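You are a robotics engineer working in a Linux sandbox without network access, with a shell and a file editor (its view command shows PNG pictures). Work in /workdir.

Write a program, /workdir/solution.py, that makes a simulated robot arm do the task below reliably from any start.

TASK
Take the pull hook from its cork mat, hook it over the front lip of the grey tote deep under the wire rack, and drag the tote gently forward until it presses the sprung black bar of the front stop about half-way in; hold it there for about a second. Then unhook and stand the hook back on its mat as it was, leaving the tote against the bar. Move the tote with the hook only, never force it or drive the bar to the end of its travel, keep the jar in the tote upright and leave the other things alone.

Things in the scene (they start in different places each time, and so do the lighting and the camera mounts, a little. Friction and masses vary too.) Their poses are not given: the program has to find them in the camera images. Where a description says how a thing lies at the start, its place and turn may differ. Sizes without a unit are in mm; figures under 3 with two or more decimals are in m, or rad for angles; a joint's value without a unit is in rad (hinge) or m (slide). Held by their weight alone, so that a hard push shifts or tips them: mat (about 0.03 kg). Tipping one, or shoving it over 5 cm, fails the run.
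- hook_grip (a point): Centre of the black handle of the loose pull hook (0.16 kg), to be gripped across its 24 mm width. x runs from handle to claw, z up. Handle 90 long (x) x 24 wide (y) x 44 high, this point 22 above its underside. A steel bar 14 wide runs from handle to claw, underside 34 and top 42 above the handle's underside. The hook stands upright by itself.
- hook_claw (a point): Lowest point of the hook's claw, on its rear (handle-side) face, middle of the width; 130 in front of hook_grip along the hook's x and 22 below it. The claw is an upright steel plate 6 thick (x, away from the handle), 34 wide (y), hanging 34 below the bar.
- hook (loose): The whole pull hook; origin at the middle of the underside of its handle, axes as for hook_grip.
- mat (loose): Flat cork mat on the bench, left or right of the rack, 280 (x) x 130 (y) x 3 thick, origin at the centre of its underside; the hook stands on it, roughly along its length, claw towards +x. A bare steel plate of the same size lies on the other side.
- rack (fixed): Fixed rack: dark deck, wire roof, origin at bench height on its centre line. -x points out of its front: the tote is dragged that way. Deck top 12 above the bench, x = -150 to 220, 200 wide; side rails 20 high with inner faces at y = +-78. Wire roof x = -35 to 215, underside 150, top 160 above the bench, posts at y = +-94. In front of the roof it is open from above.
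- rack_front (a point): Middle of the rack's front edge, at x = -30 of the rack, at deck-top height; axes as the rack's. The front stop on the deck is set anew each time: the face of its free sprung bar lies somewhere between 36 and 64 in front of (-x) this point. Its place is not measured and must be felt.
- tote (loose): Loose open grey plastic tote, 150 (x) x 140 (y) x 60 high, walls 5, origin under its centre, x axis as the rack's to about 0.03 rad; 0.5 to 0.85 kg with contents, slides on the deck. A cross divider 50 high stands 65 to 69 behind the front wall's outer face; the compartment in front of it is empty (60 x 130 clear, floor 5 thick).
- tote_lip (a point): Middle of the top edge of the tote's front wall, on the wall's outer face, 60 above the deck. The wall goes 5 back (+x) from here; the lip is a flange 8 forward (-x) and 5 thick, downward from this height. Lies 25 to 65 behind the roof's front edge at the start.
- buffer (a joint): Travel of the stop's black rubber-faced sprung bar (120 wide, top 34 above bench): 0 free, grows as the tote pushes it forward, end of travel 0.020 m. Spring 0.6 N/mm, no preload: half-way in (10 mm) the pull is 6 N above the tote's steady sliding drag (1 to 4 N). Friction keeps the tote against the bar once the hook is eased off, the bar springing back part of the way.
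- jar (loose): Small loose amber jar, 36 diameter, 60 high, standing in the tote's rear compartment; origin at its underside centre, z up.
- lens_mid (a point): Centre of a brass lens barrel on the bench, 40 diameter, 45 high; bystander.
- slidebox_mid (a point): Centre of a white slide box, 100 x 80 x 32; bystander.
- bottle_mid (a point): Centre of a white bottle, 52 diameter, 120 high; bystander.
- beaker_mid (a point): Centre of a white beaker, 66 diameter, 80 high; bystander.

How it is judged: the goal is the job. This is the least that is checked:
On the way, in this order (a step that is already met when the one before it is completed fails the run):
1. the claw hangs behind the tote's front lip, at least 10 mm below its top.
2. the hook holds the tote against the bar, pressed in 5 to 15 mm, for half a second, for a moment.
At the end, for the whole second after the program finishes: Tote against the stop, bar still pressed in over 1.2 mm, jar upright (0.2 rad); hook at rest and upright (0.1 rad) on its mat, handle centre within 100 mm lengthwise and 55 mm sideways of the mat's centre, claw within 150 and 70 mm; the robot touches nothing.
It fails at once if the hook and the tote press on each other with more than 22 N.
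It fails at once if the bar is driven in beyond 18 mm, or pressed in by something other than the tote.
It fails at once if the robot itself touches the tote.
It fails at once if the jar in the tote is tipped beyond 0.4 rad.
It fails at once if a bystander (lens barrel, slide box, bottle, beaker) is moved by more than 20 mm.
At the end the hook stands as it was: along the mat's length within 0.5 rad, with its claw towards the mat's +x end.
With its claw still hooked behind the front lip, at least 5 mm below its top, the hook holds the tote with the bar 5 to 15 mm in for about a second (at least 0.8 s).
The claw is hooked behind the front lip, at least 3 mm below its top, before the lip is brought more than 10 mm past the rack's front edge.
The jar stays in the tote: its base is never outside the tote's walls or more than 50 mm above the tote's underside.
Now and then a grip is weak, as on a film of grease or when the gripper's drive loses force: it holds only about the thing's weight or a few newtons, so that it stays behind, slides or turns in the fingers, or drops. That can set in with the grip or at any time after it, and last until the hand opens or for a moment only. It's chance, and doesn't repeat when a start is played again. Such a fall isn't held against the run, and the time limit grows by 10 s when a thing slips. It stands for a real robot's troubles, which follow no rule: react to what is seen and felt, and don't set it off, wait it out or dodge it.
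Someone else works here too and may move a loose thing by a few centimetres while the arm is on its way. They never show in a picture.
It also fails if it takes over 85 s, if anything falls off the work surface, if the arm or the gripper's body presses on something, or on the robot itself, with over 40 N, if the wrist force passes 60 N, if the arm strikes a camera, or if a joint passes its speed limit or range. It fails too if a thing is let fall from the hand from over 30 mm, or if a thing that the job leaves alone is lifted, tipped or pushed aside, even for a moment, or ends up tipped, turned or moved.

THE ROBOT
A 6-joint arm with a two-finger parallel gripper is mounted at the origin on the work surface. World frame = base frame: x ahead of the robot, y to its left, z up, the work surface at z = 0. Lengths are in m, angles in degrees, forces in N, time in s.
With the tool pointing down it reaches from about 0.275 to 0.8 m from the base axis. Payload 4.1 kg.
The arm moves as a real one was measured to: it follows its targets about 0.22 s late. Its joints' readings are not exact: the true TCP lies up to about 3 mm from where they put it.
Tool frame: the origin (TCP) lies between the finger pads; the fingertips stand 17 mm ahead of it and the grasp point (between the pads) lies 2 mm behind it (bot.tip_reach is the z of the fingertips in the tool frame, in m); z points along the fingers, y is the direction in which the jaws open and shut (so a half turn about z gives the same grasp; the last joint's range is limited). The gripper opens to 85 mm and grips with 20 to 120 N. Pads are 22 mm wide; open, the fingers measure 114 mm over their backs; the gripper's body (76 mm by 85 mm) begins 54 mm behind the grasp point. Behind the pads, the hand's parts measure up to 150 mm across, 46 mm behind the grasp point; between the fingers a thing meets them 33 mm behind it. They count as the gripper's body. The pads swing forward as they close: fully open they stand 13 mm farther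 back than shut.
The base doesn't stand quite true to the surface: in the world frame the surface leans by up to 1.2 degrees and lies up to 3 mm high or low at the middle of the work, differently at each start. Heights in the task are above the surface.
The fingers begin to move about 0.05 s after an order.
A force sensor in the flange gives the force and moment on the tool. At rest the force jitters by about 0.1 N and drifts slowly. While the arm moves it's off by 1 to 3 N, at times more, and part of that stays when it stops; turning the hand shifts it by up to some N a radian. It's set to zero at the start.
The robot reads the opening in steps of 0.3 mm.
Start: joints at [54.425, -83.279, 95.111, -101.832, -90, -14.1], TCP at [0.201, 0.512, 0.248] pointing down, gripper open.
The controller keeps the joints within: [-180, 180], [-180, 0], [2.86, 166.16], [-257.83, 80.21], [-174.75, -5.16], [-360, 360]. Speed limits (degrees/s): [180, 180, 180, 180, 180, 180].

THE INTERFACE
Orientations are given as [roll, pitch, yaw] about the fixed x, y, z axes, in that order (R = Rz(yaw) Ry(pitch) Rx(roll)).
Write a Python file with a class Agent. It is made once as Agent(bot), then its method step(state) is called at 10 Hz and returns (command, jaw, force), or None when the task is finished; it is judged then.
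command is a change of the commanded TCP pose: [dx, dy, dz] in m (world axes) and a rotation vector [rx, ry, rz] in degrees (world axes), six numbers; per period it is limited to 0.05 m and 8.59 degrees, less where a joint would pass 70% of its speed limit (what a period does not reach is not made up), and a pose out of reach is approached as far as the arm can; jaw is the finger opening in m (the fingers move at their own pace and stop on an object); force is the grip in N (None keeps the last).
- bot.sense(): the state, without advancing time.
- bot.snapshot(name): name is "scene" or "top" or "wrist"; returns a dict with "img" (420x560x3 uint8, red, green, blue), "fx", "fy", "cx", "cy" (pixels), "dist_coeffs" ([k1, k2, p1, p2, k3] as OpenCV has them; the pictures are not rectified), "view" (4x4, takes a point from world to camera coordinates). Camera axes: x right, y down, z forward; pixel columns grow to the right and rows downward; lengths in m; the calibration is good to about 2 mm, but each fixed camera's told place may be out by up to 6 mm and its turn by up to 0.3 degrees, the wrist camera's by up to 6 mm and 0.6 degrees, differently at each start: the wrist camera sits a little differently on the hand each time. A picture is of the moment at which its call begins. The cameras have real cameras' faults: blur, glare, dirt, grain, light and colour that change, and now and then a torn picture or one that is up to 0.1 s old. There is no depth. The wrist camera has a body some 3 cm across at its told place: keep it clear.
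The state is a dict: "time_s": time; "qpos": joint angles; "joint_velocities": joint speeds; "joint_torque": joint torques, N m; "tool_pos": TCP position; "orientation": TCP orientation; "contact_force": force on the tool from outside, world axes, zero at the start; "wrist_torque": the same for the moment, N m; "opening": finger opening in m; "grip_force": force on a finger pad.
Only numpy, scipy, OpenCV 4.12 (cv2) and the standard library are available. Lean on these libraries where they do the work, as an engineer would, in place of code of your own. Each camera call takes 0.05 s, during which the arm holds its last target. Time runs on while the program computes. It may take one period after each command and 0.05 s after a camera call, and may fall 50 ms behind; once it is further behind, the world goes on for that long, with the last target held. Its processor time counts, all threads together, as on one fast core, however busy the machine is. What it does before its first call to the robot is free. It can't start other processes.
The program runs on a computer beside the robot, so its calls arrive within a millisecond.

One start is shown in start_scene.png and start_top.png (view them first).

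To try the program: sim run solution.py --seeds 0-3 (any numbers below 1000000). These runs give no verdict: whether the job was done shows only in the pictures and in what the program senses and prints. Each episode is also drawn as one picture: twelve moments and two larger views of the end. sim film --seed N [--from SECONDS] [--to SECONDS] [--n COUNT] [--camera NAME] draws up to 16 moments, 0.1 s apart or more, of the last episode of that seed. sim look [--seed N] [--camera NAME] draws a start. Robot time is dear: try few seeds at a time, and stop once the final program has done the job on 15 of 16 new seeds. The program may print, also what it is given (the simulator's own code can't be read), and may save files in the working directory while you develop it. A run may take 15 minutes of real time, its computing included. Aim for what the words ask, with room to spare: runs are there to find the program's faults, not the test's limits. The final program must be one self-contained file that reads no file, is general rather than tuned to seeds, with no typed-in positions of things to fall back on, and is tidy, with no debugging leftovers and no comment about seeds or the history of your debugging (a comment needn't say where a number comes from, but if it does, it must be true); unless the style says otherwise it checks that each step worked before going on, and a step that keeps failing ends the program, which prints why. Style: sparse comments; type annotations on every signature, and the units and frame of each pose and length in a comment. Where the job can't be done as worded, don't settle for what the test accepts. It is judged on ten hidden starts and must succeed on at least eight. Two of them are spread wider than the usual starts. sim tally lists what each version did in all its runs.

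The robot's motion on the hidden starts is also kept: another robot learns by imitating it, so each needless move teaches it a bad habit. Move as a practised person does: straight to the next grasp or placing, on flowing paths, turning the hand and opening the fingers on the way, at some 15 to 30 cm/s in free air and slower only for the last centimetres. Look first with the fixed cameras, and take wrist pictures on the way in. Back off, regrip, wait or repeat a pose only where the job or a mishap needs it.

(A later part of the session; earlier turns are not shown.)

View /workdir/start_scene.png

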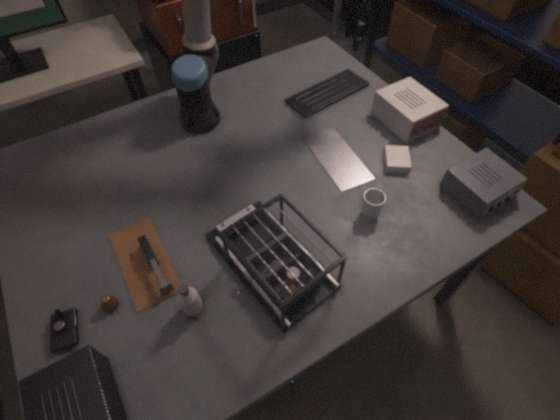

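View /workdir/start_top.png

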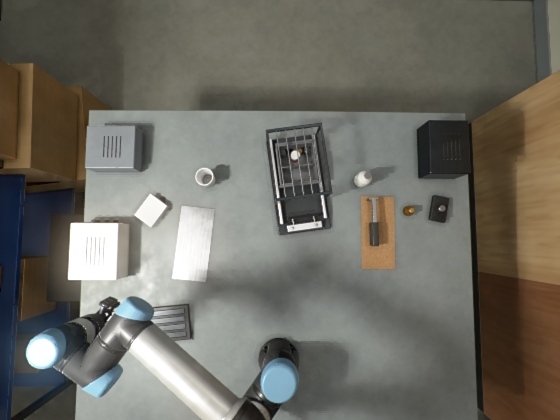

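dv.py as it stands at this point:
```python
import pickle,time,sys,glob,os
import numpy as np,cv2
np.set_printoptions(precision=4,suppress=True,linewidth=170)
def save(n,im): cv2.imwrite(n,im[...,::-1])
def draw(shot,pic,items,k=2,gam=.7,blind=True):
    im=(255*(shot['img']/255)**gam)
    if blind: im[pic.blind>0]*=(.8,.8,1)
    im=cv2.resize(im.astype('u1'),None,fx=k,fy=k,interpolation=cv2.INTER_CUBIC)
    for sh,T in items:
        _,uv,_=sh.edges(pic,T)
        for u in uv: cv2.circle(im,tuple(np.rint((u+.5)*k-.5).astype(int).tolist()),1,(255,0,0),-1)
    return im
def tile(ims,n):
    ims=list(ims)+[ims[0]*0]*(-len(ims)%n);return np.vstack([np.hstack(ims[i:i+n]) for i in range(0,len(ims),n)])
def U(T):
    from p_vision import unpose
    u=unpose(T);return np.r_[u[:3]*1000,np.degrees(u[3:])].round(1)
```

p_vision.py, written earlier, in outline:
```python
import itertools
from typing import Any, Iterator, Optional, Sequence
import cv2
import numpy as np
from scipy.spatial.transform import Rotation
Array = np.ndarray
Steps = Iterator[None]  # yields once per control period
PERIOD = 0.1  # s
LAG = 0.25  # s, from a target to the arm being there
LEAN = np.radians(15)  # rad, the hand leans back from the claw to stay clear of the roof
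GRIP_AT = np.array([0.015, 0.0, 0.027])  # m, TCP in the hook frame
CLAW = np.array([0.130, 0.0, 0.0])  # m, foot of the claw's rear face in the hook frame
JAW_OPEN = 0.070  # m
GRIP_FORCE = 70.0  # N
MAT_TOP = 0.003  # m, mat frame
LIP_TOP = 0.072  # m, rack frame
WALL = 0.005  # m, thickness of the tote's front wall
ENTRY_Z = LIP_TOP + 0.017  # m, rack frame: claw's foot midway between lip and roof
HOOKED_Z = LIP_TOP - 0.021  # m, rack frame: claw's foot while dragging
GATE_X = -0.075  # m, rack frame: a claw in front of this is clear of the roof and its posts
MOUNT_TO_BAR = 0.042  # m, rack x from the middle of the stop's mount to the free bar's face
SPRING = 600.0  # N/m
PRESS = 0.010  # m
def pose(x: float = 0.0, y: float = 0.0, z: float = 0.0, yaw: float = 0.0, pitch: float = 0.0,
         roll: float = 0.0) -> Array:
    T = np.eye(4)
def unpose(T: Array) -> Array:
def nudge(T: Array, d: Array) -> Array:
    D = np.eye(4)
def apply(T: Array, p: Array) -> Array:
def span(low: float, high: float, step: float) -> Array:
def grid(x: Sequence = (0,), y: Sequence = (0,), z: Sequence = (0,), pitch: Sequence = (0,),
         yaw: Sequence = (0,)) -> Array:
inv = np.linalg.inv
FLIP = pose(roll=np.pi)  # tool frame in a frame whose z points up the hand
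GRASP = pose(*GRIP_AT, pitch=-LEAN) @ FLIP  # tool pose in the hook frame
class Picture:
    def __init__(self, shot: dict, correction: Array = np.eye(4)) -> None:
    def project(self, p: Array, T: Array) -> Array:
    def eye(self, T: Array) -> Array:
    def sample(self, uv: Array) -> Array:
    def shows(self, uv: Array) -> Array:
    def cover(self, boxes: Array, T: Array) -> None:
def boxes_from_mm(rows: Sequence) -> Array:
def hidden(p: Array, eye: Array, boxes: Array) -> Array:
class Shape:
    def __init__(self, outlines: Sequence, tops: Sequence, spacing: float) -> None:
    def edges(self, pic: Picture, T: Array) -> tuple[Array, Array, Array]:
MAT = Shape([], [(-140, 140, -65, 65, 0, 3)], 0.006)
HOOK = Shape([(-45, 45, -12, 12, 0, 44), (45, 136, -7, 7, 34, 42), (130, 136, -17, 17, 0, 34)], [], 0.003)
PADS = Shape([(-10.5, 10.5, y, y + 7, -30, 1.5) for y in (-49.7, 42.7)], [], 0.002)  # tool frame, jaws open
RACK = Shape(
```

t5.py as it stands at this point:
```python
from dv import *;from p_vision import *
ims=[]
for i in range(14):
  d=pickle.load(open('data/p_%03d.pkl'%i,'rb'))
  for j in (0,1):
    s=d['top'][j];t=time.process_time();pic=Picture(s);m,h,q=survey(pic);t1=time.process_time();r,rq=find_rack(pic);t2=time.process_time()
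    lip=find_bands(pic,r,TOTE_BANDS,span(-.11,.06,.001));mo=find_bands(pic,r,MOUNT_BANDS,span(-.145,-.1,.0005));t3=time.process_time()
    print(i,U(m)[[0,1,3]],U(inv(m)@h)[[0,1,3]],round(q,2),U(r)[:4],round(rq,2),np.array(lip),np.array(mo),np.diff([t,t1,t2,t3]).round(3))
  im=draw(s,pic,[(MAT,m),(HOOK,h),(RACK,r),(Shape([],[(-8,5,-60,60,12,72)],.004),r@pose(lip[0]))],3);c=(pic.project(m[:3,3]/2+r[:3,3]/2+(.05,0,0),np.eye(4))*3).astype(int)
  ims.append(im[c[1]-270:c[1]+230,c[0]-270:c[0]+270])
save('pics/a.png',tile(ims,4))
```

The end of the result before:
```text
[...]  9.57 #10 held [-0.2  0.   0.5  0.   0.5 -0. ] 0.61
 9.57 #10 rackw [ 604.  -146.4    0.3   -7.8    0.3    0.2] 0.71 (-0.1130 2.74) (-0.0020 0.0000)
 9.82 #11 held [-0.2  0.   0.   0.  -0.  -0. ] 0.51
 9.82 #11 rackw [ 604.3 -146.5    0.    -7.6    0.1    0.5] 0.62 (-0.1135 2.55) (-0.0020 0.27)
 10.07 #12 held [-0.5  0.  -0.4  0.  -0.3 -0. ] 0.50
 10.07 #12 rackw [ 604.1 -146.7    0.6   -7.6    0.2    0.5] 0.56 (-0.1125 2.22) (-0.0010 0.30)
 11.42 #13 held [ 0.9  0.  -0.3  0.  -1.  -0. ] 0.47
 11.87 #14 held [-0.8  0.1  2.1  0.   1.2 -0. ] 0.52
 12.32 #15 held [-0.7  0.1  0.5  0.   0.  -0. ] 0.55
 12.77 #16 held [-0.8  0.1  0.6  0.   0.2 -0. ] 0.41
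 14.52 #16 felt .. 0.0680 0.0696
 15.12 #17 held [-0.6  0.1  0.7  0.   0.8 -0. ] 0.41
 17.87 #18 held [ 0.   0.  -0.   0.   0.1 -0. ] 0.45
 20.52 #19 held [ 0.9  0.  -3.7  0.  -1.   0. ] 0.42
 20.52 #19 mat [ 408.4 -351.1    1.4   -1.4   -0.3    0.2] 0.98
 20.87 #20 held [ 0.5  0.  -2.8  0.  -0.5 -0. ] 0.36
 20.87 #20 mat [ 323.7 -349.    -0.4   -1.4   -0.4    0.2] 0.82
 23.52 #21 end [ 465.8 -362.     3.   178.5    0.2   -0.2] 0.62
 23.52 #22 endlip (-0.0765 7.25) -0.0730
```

View /workdir/pics/film_20_1.png

```bash
cd /workdir; cat > v1.py <<'E'
from dv import *;from p_vision import *
log,notes,shots,C=pickle.load(open(sys.argv[1],'rb'))
def tool(st): return pose(*st["tool_pos"], *np.radians(st["orientation"][::-1]))
ims=[]
for k in map(int,sys.argv[2].split(',')):
    s=shots[k];pic=Picture(s,C if s['name']=='wrist' else np.eye(4));it=[]
    if s['name']=='wrist':pic.cover(hand_boxes(s['st']['opening']),tool(s['st']))
    l=[l for l in log if l['time_s']<=s['st']['time_s']+1e-6][-1]
    if l['grip'] is not None: it.append((HOOK,tool(s['st'])@l['grip']))
    for t,j,a in notes:
        if j==k:
            if a[0]=='look':it+=[(MAT,a[1]),(HOOK,a[3])]
            if a[0] in('late','end'):it+=[(HOOK,a[1])]
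            if a[0]=='rackw':it+=[(RACK,a[1])]
            if a[0]=='mat':it+=[(MAT,a[1])]
    im=draw(s,pic,it)[:,100:900].copy();cv2.putText(im,str(k),(5,30),0,1,(0,255,0),2);ims.append(im)
save('pics/a.png',tile(ims,3))
E
python3 v1.py data/r_124600_18239.pkl 3,4,6,9,12,16; python3 - <<'E'
from dv import *
log,notes,shots,C=pickle.load(open('data/r_124600_18239.pkl','rb'))
for l in log:
    if 4.8<l['time_s']<6.6 or l['time_s']>9.9 and l['time_s']<17.3 or l['time_s']>20.8: print('%.2f'%l['time_s'],(l['tool_pos']*1000).round(1),(l['q'][:3]*1000).round(1),l['contact_force'].round(1),l['wrist_torque'].round(2),round(l['opening']*1000,1),round(l['grip_force'],1))
E
```

View /workdir/pics/a.png

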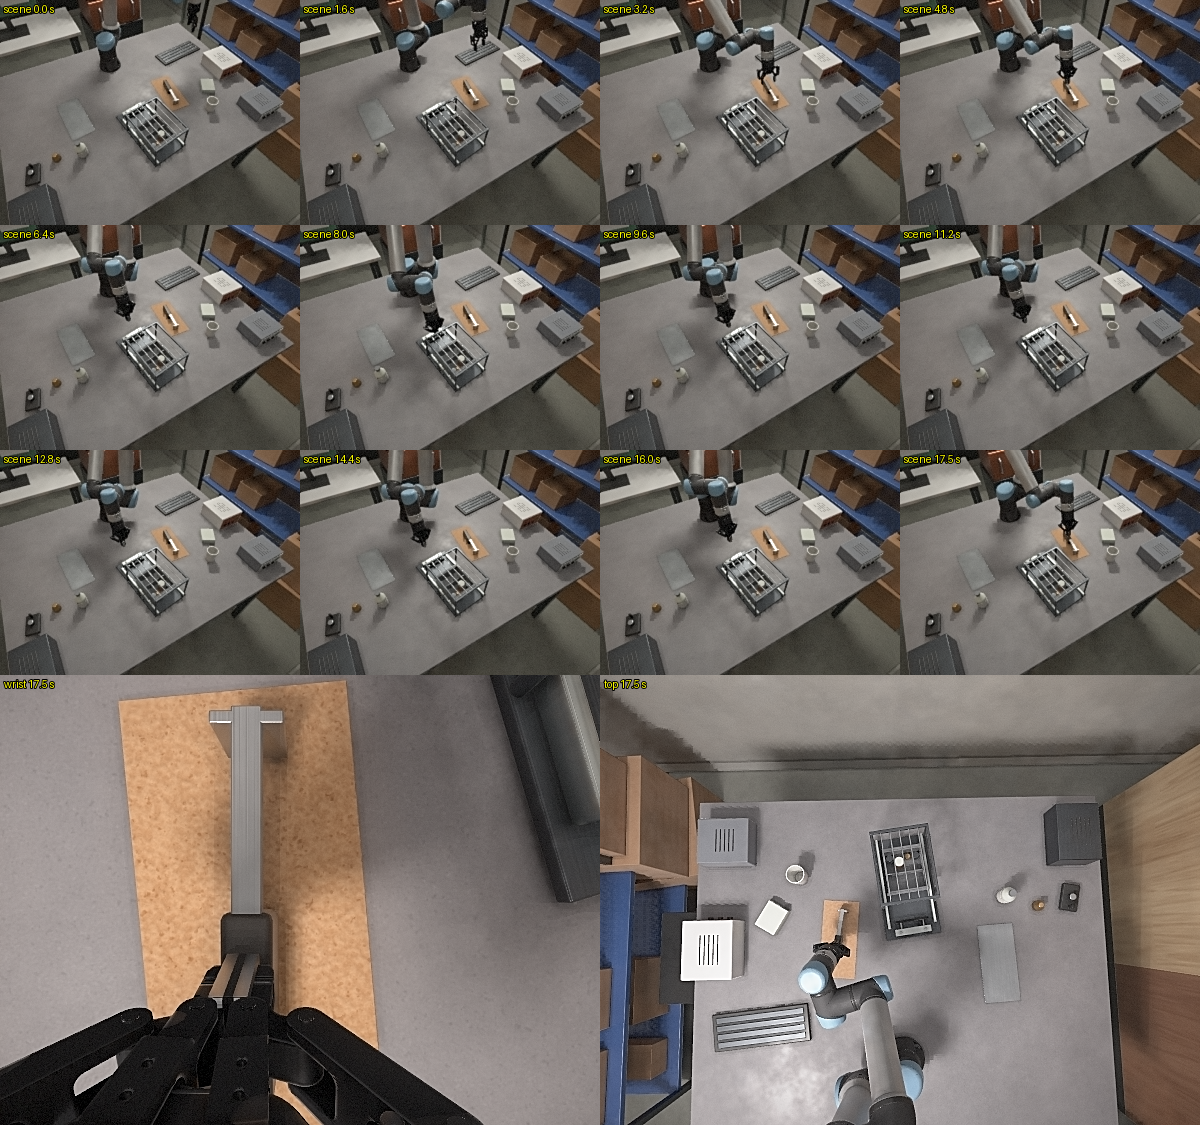

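```text
4.82 [ 447.3 -362.4   90.9] [ 450.4 -361.7   55.8] [-7.4 -7.2  1.6] [-0.25 -0.14  0.01] 70.1 0.0
4.97 [ 449.  -362.1   77.5] [ 450.4 -361.7   43.2] [-7.5 -7.2  2.3] [-0.26 -0.14  0.01] 70.1 0.0
5.07 [ 449.8 -362.    67.5] [ 450.4 -361.7   34.7] [-7.4 -7.7  0.8] [-0.27 -0.14  0.01] 70.1 0.0
5.17 [ 450.2 -361.9   56. ] [ 450.4 -361.7   31.1] [-8.3 -8.7  1. ] [-0.27 -0.15  0.01] 70.1 0.0
5.27 [ 450.3 -361.8   45.6] [ 450.4 -361.7   30.5] [-6.9 -7.9  1.3] [-0.26 -0.17  0.02] 70.1 0.0
5.37 [ 450.3 -361.7   38.1] [ 450.4 -361.7   30.5] [-7.6 -7.   1.6] [-0.27 -0.17  0.01] 64.3 0.0
5.47 [ 450.3 -361.7   33.8] [ 450.4 -361.7   30.5] [-7.9 -6.9  1.4] [-0.25 -0.15  0.01] 49.4 0.0
5.57 [ 450.3 -361.7   31.8] [ 450.4 -361.7   30.5] [-7.8 -7.4  1.5] [-0.26 -0.16  0.01] 34.3 0.0
5.67 [ 450.5 -361.8   31.4] [ 450.4 -361.7   30.5] [-5.9 -6.6 12.5] [-0.    0.19 -0.04] 23.2 70.2
5.77 [ 450.6 -361.8   31.3] [ 450.4 -361.7   31.3] [-8.7 -4.4 13.2] [ 0.71  1.   -0.22] 23.2 69.9
5.92 [ 450.6 -361.8   31.3] [ 450.4 -361.7   36.5] [-8.7 -4.2 13.4] [ 0.73  1.06 -0.23] 23.2 70.0
6.02 [ 450.5 -361.8   31.5] [ 450.4 -361.7   48.4] [-7.1 -7.3  0.7] [-0.33 -0.25  0.03] 23.2 68.4
6.12 [ 450.3 -361.5   33.4] [ 450.3 -361.5   66.2] [-7.7 -6.8 -1.2] [-0.25 -0.3   0.02] 23.2 68.4
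6.22 [ 450.2 -361.5   40. ] [ 449.9 -360.6   86.4] [-7.6 -8.4 -0.9] [-0.27 -0.32  0.02] 23.2 68.4
6.32 [ 450.3 -361.5   51.7] [ 449.  -358.3  104.2] [-8.5 -7.7 -0.2] [-0.26 -0.29 -0.  ] 23.2 68.4
6.42 [ 450.3 -361.3   67.7] [ 447.2 -354.   116.1] [-9.1 -6.7 -1.4] [-0.27 -0.27  0.01] 23.2 68.4
6.52 [ 449.9 -360.1   85. ] [ 444.6 -347.7  121.3] [-8.7 -8.  -0.8] [-0.29 -0.28  0.02] 23.2 68.4
9.97 [ 478.3 -128.6  119.7] [ 512.7 -134.   118. ] [ 3.1 -5.5 -1.1] [-0.11  0.38 -0.12] 23.2 68.4
10.07 [ 489.1 -130.4  119.2] [ 520.5 -135.4  117.6] [ 5.  -5.3 -0.8] [-0.1   0.36 -0.11] 23.2 68.4
10.22 [ 504.4 -132.8  118.4] [ 525.  -136.2  116.9] [ 4.2 -5.7 -0.3] [-0.12  0.34 -0.1 ] 23.2 68.4
10.32 [ 512.2 -134.   117.9] [ 526.7 -136.7  113.9] [ 4.7 -6.3 -0. ] [-0.11  0.32 -0.1 ] 23.2 68.4
10.42 [ 518.5 -135.1  117.3] [ 526.9 -136.8  107.4] [ 4.9 -5.5  0.6] [-0.11  0.3  -0.1 ] 23.2 68.4
10.52 [ 522.8 -135.9  115.7] [ 526.9 -136.8   98.4] [ 4.9 -5.7  0.2] [-0.11  0.3  -0.1 ] 23.2 68.4
10.62 [ 525.1 -136.4  111.9] [ 526.9 -136.8   89.3] [ 5.1 -6.1  0.7] [-0.11  0.32 -0.1 ] 23.2 68.4
10.72 [ 526.1 -136.6  105.6] [ 526.8 -136.7   82.8] [ 4.8 -6.1  1.8] [-0.11  0.34 -0.11] 23.2 68.4
10.82 [ 526.6 -136.7   97.9] [ 526.8 -136.7   79.8] [ 4.6 -6.6  0.2] [-0.11  0.35 -0.11] 23.2 68.4
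10.92 [ 526.7 -136.7   90.5] [ 525.3 -136.5   79.4] [ 5.6 -5.9 -0.7] [-0.11  0.36 -0.09] 23.2 68.4
11.02 [ 526.6 -136.7   84.9] [ 522.4 -136.1   79.4] [ 5.3 -6.1 -0.3] [-0.12  0.35 -0.11] 23.2 68.4
11.12 [ 526.  -136.6   81.7] [ 517.9 -135.5   79.4] [ 4.3 -6.3 -0.6] [-0.12  0.36 -0.11] 23.2 68.4
11.22 [ 524.3 -136.3   80.2] [ 512.  -134.7   79.4] [ 4.4 -5.3 -1.2] [-0.12  0.34 -0.11] 23.2 68.4
11.32 [ 521.3 -135.9   79.6] [ 506.  -133.9   79.4] [ 4.9 -6.3 -0.3] [-0.12  0.31 -0.11] 23.2 68.4
11.42 [ 516.9 -135.3   79.4] [ 500.1 -133.1   79.4] [ 5.3 -6.7 -1. ] [-0.12  0.33 -0.11] 23.2 68.4
11.57 [ 509.8 -134.4   79.3] [ 494.1 -132.3   79.5] [ 5.1 -5.4 -0.4] [-0.11  0.34 -0.1 ] 23.2 68.4
11.67 [ 505.2 -133.8   79.4] [ 488.2 -131.5   79.5] [ 8.4 -7.2 -1.5] [-0.34 -0.25 -0.25] 23.2 68.8
11.77 [ 499.9 -133.1   79.4] [ 482.2 -130.6   79.5] [ 8.3 -7.  -1.6] [-0.33 -0.26 -0.24] 23.2 68.8
11.87 [ 494.3 -132.3   79.4] [ 476.3 -129.8   79.5] [ 7.5 -6.7 -2. ] [-0.32 -0.22 -0.22] 23.2 68.8
12.02 [ 486.4 -131.2   79.5] [ 470.3 -129.    79.5] [ 8.3 -7.3 -2.5] [-0.3  -0.21 -0.21] 23.2 68.7
12.12 [ 481.5 -130.6   79.5] [ 464.4 -128.2   79.6] [ 9.1 -6.2 -1.6] [-0.2  -0.24 -0.13] 23.2 68.7
12.22 [ 476.2 -129.8   79.5] [ 458.5 -127.4   79.6] [ 8.2 -6.3 -1.5] [-0.18 -0.21 -0.11] 23.2 68.7
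12.32 [ 470.5 -129.    79.5] [ 452.5 -126.6   79.6] [ 8.7 -5.6 -2.1] [-0.17 -0.2  -0.12] 23.2 68.7
12.47 [ 462.6 -127.9   79.5] [ 446.6 -125.8   79.6] [ 8.3 -5.3 -1.7] [-0.18 -0.17 -0.12] 23.2 68.7
12.57 [ 457.7 -127.3   79.5] [ 441.7 -125.2   79.6] [ 8.5 -5.  -2. ] [-0.18 -0.17 -0.11] 23.2 68.7
12.67 [ 452.4 -126.6   79.5] [ 437.8 -124.6   79.6] [ 7.7 -6.5 -2.4] [-0.18 -0.14 -0.12] 23.2 68.7
12.77 [ 447.2 -125.9   79.6] [ 434.7 -124.2   79.7] [ 8.3 -5.8 -1.9] [-0.15 -0.15 -0.11] 23.2 68.7
12.92 [ 441.  -125.    79.6] [ 432.1 -123.8   79.7] [ 7.9 -6.7 -2.2] [-0.19 -0.13 -0.12] 23.2 68.7
13.02 [ 437.9 -124.6   79.6] [ 430.  -123.6   79.7] [ 9.  -6.7 -2.2] [-0.19 -0.16 -0.13] 23.2 68.7
13.12 [ 435.  -124.2   79.6] [ 428.3 -123.3   79.7] [ 8.  -5.8 -1.8] [-0.17 -0.15 -0.11] 23.2 68.7
13.22 [ 432.6 -123.8   79.6] [ 426.6 -123.1   79.7] [ 8.2 -6.3 -1.8] [-0.18 -0.14 -0.13] 23.2 68.7
13.32 [ 430.4 -123.6   79.6] [ 424.9 -122.9   79.7] [ 8.1 -6.7 -1.8] [-0.19 -0.12 -0.11] 23.2 68.7
13.42 [ 428.5 -123.3   79.6] [ 423.3 -122.6   79.7] [ 8.  -5.5 -1.6] [-0.18 -0.18 -0.11] 23.2 68.7
13.52 [ 426.7 -123.1   79.6] [ 421.7 -122.4   79.7] [ 8.  -5.3 -1.5] [-0.17 -0.19 -0.12] 23.2 68.7
13.62 [ 425.  -122.8   79.6] [ 420.2 -122.2   79.7] [ 8.4 -6.1 -2.2] [-0.19 -0.19 -0.12] 23.2 68.7
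13.72 [ 423.4 -122.6   79.6] [ 418.7 -122.    79.7] [ 8.4 -6.  -2.2] [-0.18 -0.2  -0.12] 23.2 68.7
13.82 [ 421.8 -122.4   79.6] [ 417.2 -121.8   79.7] [ 9.1 -6.3 -2.1] [-0.17 -0.31 -0.13] 23.2 68.7
13.92 [ 420.3 -122.2   79.6] [ 415.8 -121.6   79.7] [ 9.  -6.1 -2.4] [-0.17 -0.41 -0.11] 23.2 68.7
14.02 [ 418.9 -122.    79.7] [ 414.6 -121.5   79.7] [10.1 -5.8 -2.6] [-0.19 -0.52 -0.13] 23.2 68.6
14.12 [ 417.4 -121.8   79.7] [ 413.6 -121.3   79.7] [10.7 -6.4 -2.6] [-0.23 -0.59 -0.17] 23.2 68.6
14.22 [ 416.1 -121.6   79.7] [ 412.6 -121.2   79.7] [11.1 -6.4 -3.1] [-0.22 -0.7  -0.15] 23.2 68.6
14.32 [ 414.9 -121.4   79.7] [ 411.9 -121.1   79.7] [11.4 -6.1 -3.1] [-0.22 -0.8  -0.15] 23.2 68.6
14.42 [ 413.9 -121.3   79.7] [ 411.4 -121.    79.7] [12.4 -6.2 -3.3] [-0.23 -0.87 -0.15] 23.2 68.6
14.52 [ 413.  -121.1   79.7] [ 411.4 -121.    79.7] [12.4 -6.2 -3.6] [-0.23 -0.95 -0.14] 23.2 68.7
14.62 [ 412.3 -121.    79.7] [ 411.4 -121.    79.7] [12.8 -6.6 -4. ] [-0.24 -0.99 -0.15] 23.2 68.7
14.72 [ 411.9 -121.    79.7] [ 411.4 -121.    79.7] [13.  -6.4 -4.2] [-0.22 -1.02 -0.15] 23.2 68.7
14.82 [ 411.7 -121.    79.7] [ 411.4 -121.    79.7] [13.  -6.3 -4.3] [-0.22 -1.04 -0.14] 23.2 68.7
14.92 [ 411.6 -120.9   79.7] [ 411.4 -121.    79.7] [13.4 -6.6 -4.4] [-0.23 -1.05 -0.15] 23.2 68.7
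15.02 [ 411.6 -120.9   79.7] [ 411.4 -121.    79.7] [12.9 -6.4 -4.3] [-0.23 -1.05 -0.15] 23.2 68.7
15.12 [ 411.6 -120.9   79.7] [ 411.4 -121.    79.7] [13.2 -6.4 -4.4] [-0.23 -1.06 -0.14] 23.2 68.7
15.27 [ 411.6 -120.9   79.7] [ 411.4 -121.    79.7] [13.3 -6.5 -4.2] [-0.23 -1.06 -0.14] 23.2 68.7
15.37 [ 411.6 -120.9   79.7] [ 411.4 -121.    79.7] [13.1 -6.2 -4.4] [-0.24 -1.06 -0.15] 23.2 68.7
15.47 [ 411.6 -120.9   79.7] [ 411.4 -121.    79.7] [13.3 -6.5 -4.2] [-0.23 -1.06 -0.14] 23.2 68.7
15.57 [ 411.6 -120.9   79.7] [ 411.4 -121.    79.7] [13.3 -6.3 -4.2] [-0.22 -1.06 -0.14] 23.2 68.7
15.67 [ 411.6 -120.9   79.7] [ 411.4 -121.    79.7] [13.1 -6.4 -4.3] [-0.23 -1.06 -0.15] 23.2 68.7
15.77 [ 411.6 -120.9   79.7] [ 411.6 -121.1   79.7] [13.2 -6.6 -4. ] [-0.22 -1.05 -0.15] 23.2 68.7
15.87 [ 411.6 -120.9   79.7] [ 412.  -121.1   79.7] [12.7 -6.1 -4. ] [-0.21 -0.98 -0.13] 23.2 68.7
15.97 [ 411.6 -120.9   79.7] [ 412.7 -121.2   79.7] [11.  -5.8 -3.4] [-0.13 -0.63 -0.09] 23.2 68.7
16.07 [ 411.8 -120.9   79.6] [ 413.7 -121.3   79.7] [ 9.5 -5.8 -2.7] [-0.08 -0.37 -0.05] 23.2 68.8
16.17 [ 412.2 -121.    79.6] [ 414.9 -121.5   79.7] [ 8.8 -5.7 -2.3] [-0.09 -0.27 -0.08] 23.2 68.8
16.27 [ 412.9 -121.1   79.6] [ 416.3 -121.7   79.7] [ 8.1 -6.1 -1.6] [-0.1  -0.16 -0.09] 23.2 68.9
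16.37 [ 413.8 -121.3   79.6] [ 417.7 -121.9   79.7] [ 6.6 -6.1 -1. ] [-0.1   0.02 -0.09] 23.2 69.1
16.47 [ 415.  -121.4   79.6] [ 419.  -122.1   79.7] [ 5.8 -5.7 -0.6] [-0.1   0.16 -0.1 ] 23.2 69.2
16.57 [ 416.2 -121.6   79.6] [ 420.  -122.2   79.7] [ 5.1 -5.2 -0.2] [-0.1   0.34 -0.09] 23.2 69.4
16.67 [ 417.5 -121.8   79.6] [ 420.7 -122.3   79.7] [ 4.6 -5.2 -0.1] [-0.09  0.35 -0.09] 23.2 69.4
16.77 [ 418.7 -122.    79.6] [ 421.3 -122.4   79.7] [ 4.4 -5.7 -0.5] [-0.1   0.36 -0.11] 23.2 69.4
16.87 [ 419.6 -122.1   79.6] [ 422.8 -122.6   79.7] [ 5.1 -5.6 -0.2] [-0.11  0.35 -0.11] 23.2 69.4
16.97 [ 420.5 -122.2   79.6] [ 425.3 -122.9   79.7] [ 4.5 -6.3 -0.4] [-0.13  0.36 -0.1 ] 23.2 69.4
17.07 [ 421.6 -122.4   79.6] [ 427.7 -123.2   80.5] [ 4.8 -5.9  0.1] [-0.1   0.35 -0.11] 23.2 69.4
17.17 [ 423.2 -122.6   79.6] [ 429.  -123.4   85.2] [ 4.5 -5.6  0. ] [-0.09  0.37 -0.1 ] 23.2 69.4
17.27 [ 425.2 -122.8   80. ] [ 429.2 -123.5   94.8] [ 4.8 -5.9 -0.7] [-0.12  0.36 -0.11] 23.2 69.4
20.87 [ 450.7 -359.7  100.1] [ 450.8 -361.6   62. ] [-7.4 -6.9  0.2] [-0.28 -0.25  0.01] 23.2 69.5
21.02 [ 450.8 -361.    83.7] [ 450.8 -361.6   51.9] [-7.8 -6.7  0.2] [-0.27 -0.26  0.01] 23.2 69.5
21.12 [ 450.9 -361.4   73.5] [ 450.8 -361.6   45.7] [-7.  -6.6 -0.1] [-0.27 -0.26  0.01] 23.2 69.5
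21.22 [ 450.8 -361.5   63. ] [ 450.8 -361.6   43. ] [-6.1 -7.6  0.5] [-0.26 -0.29  0.02] 23.2 69.5
21.32 [ 450.8 -361.5   54.3] [ 450.8 -361.6   41.3] [-8.  -6.1 -0.7] [-0.24 -0.27  0.01] 23.2 69.5
21.42 [ 450.8 -361.5   48.3] [ 450.8 -361.6   38.7] [-7.2 -6.2  0.1] [-0.25 -0.29  0.01] 23.2 69.5
21.52 [ 450.7 -361.5   44.4] [ 450.8 -361.6   35.4] [-7.7 -7.  -0.2] [-0.25 -0.29  0.01] 23.2 69.5
21.62 [ 450.7 -361.5   41.4] [ 450.8 -361.6   32.8] [-7.6 -6.8 -0.1] [-0.26 -0.26  0.01] 23.2 69.5
21.72 [ 450.7 -361.5   38.5] [ 450.8 -361.6   31.5] [-7.4 -7.   0.2] [-0.26 -0.27  0.01] 23.2 69.5
21.82 [ 450.7 -361.5   35.7] [ 450.8 -361.6   31.3] [-6.8 -6.5  0.3] [-0.25 -0.29  0.01] 23.2 69.5
21.92 [ 450.7 -361.5   33.5] [ 450.8 -361.6   31.3] [-7.7 -7.   0.9] [-0.26 -0.26  0.02] 23.2 69.5
22.02 [ 450.7 -361.5   32.2] [ 450.8 -361.6   31.3] [-7.5 -6.8 -0.1] [-0.25 -0.27  0.01] 23.2 69.5
22.12 [ 450.7 -361.5   31.6] [ 450.8 -361.6   31.3] [-7.4 -7.1  0.3] [-0.25 -0.25  0.  ] 23.2 69.5
22.22 [ 450.8 -361.5   31.4] [ 450.8 -361.6   31.3] [-7.5 -6.9  1.7] [-0.24 -0.15  0.01] 29.0 0.0
22.32 [ 450.8 -361.6   31.4] [ 450.8 -361.6   31.3] [-7.7 -6.6  1.8] [-0.25 -0.14  0.01] 43.8 0.0
22.42 [ 450.8 -361.6   31.3] [ 450.8 -361.6   32. ] [-7.6 -6.8  1.7] [-0.24 -0.15  0.01] 54.9 0.0
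22.52 [ 450.8 -361.6   31.3] [ 450.8 -361.6   36.5] [-7.7 -6.4  1.7] [-0.24 -0.15  0.01] 54.9 0.0
22.62 [ 450.7 -361.5   31.7] [ 450.8 -361.6   46.9] [-7.9 -7.   1.4] [-0.25 -0.17  0.01] 54.9 0.0
22.72 [ 450.7 -361.5   33.9] [ 450.8 -361.6   62.5] [-7.3 -7.2  0.7] [-0.25 -0.18  0.02] 54.9 0.0
22.82 [ 450.7 -361.5   39.7] [ 450.8 -361.6   80.1] [-7.3 -6.1  0.4] [-0.25 -0.17  0.01] 54.9 0.0
22.92 [ 450.8 -361.6   50. ] [ 450.8 -361.6   95.6] [-8.  -6.9  1.5] [-0.26 -0.17  0.02] 54.9 0.0
23.02 [ 450.9 -361.7   63.9] [ 450.8 -361.6  106. ] [-8.5 -6.1  1. ] [-0.26 -0.17  0.01] 54.9 0.0
23.12 [ 451.  -361.8   79. ] [ 450.8 -361.6  110.6] [-8.1 -6.2  1.5] [-0.24 -0.14  0.01] 54.9 0.0
23.22 [ 451.1 -361.9   92.3] [ 450.8 -361.6  111.3] [-7.7 -6.9  2.2] [-0.26 -0.14  0.01] 54.9 0.0
23.32 [ 451.  -361.8  101.8] [ 450.8 -361.6  111.3] [-7.3 -6.9  1.7] [-0.25 -0.15  0.01] 54.9 0.0
23.42 [ 450.9 -361.7  107.1] [ 450.8 -361.6  111.3] [-7.5 -6.6  1.8] [-0.25 -0.15  0.01] 54.9 0.0
23.52 [ 450.8 -361.6  109.6] [ 450.8 -361.6  111.3] [-7.7 -6.4  1.5] [-0.25 -0.15  0.01] 54.9 0.0
```

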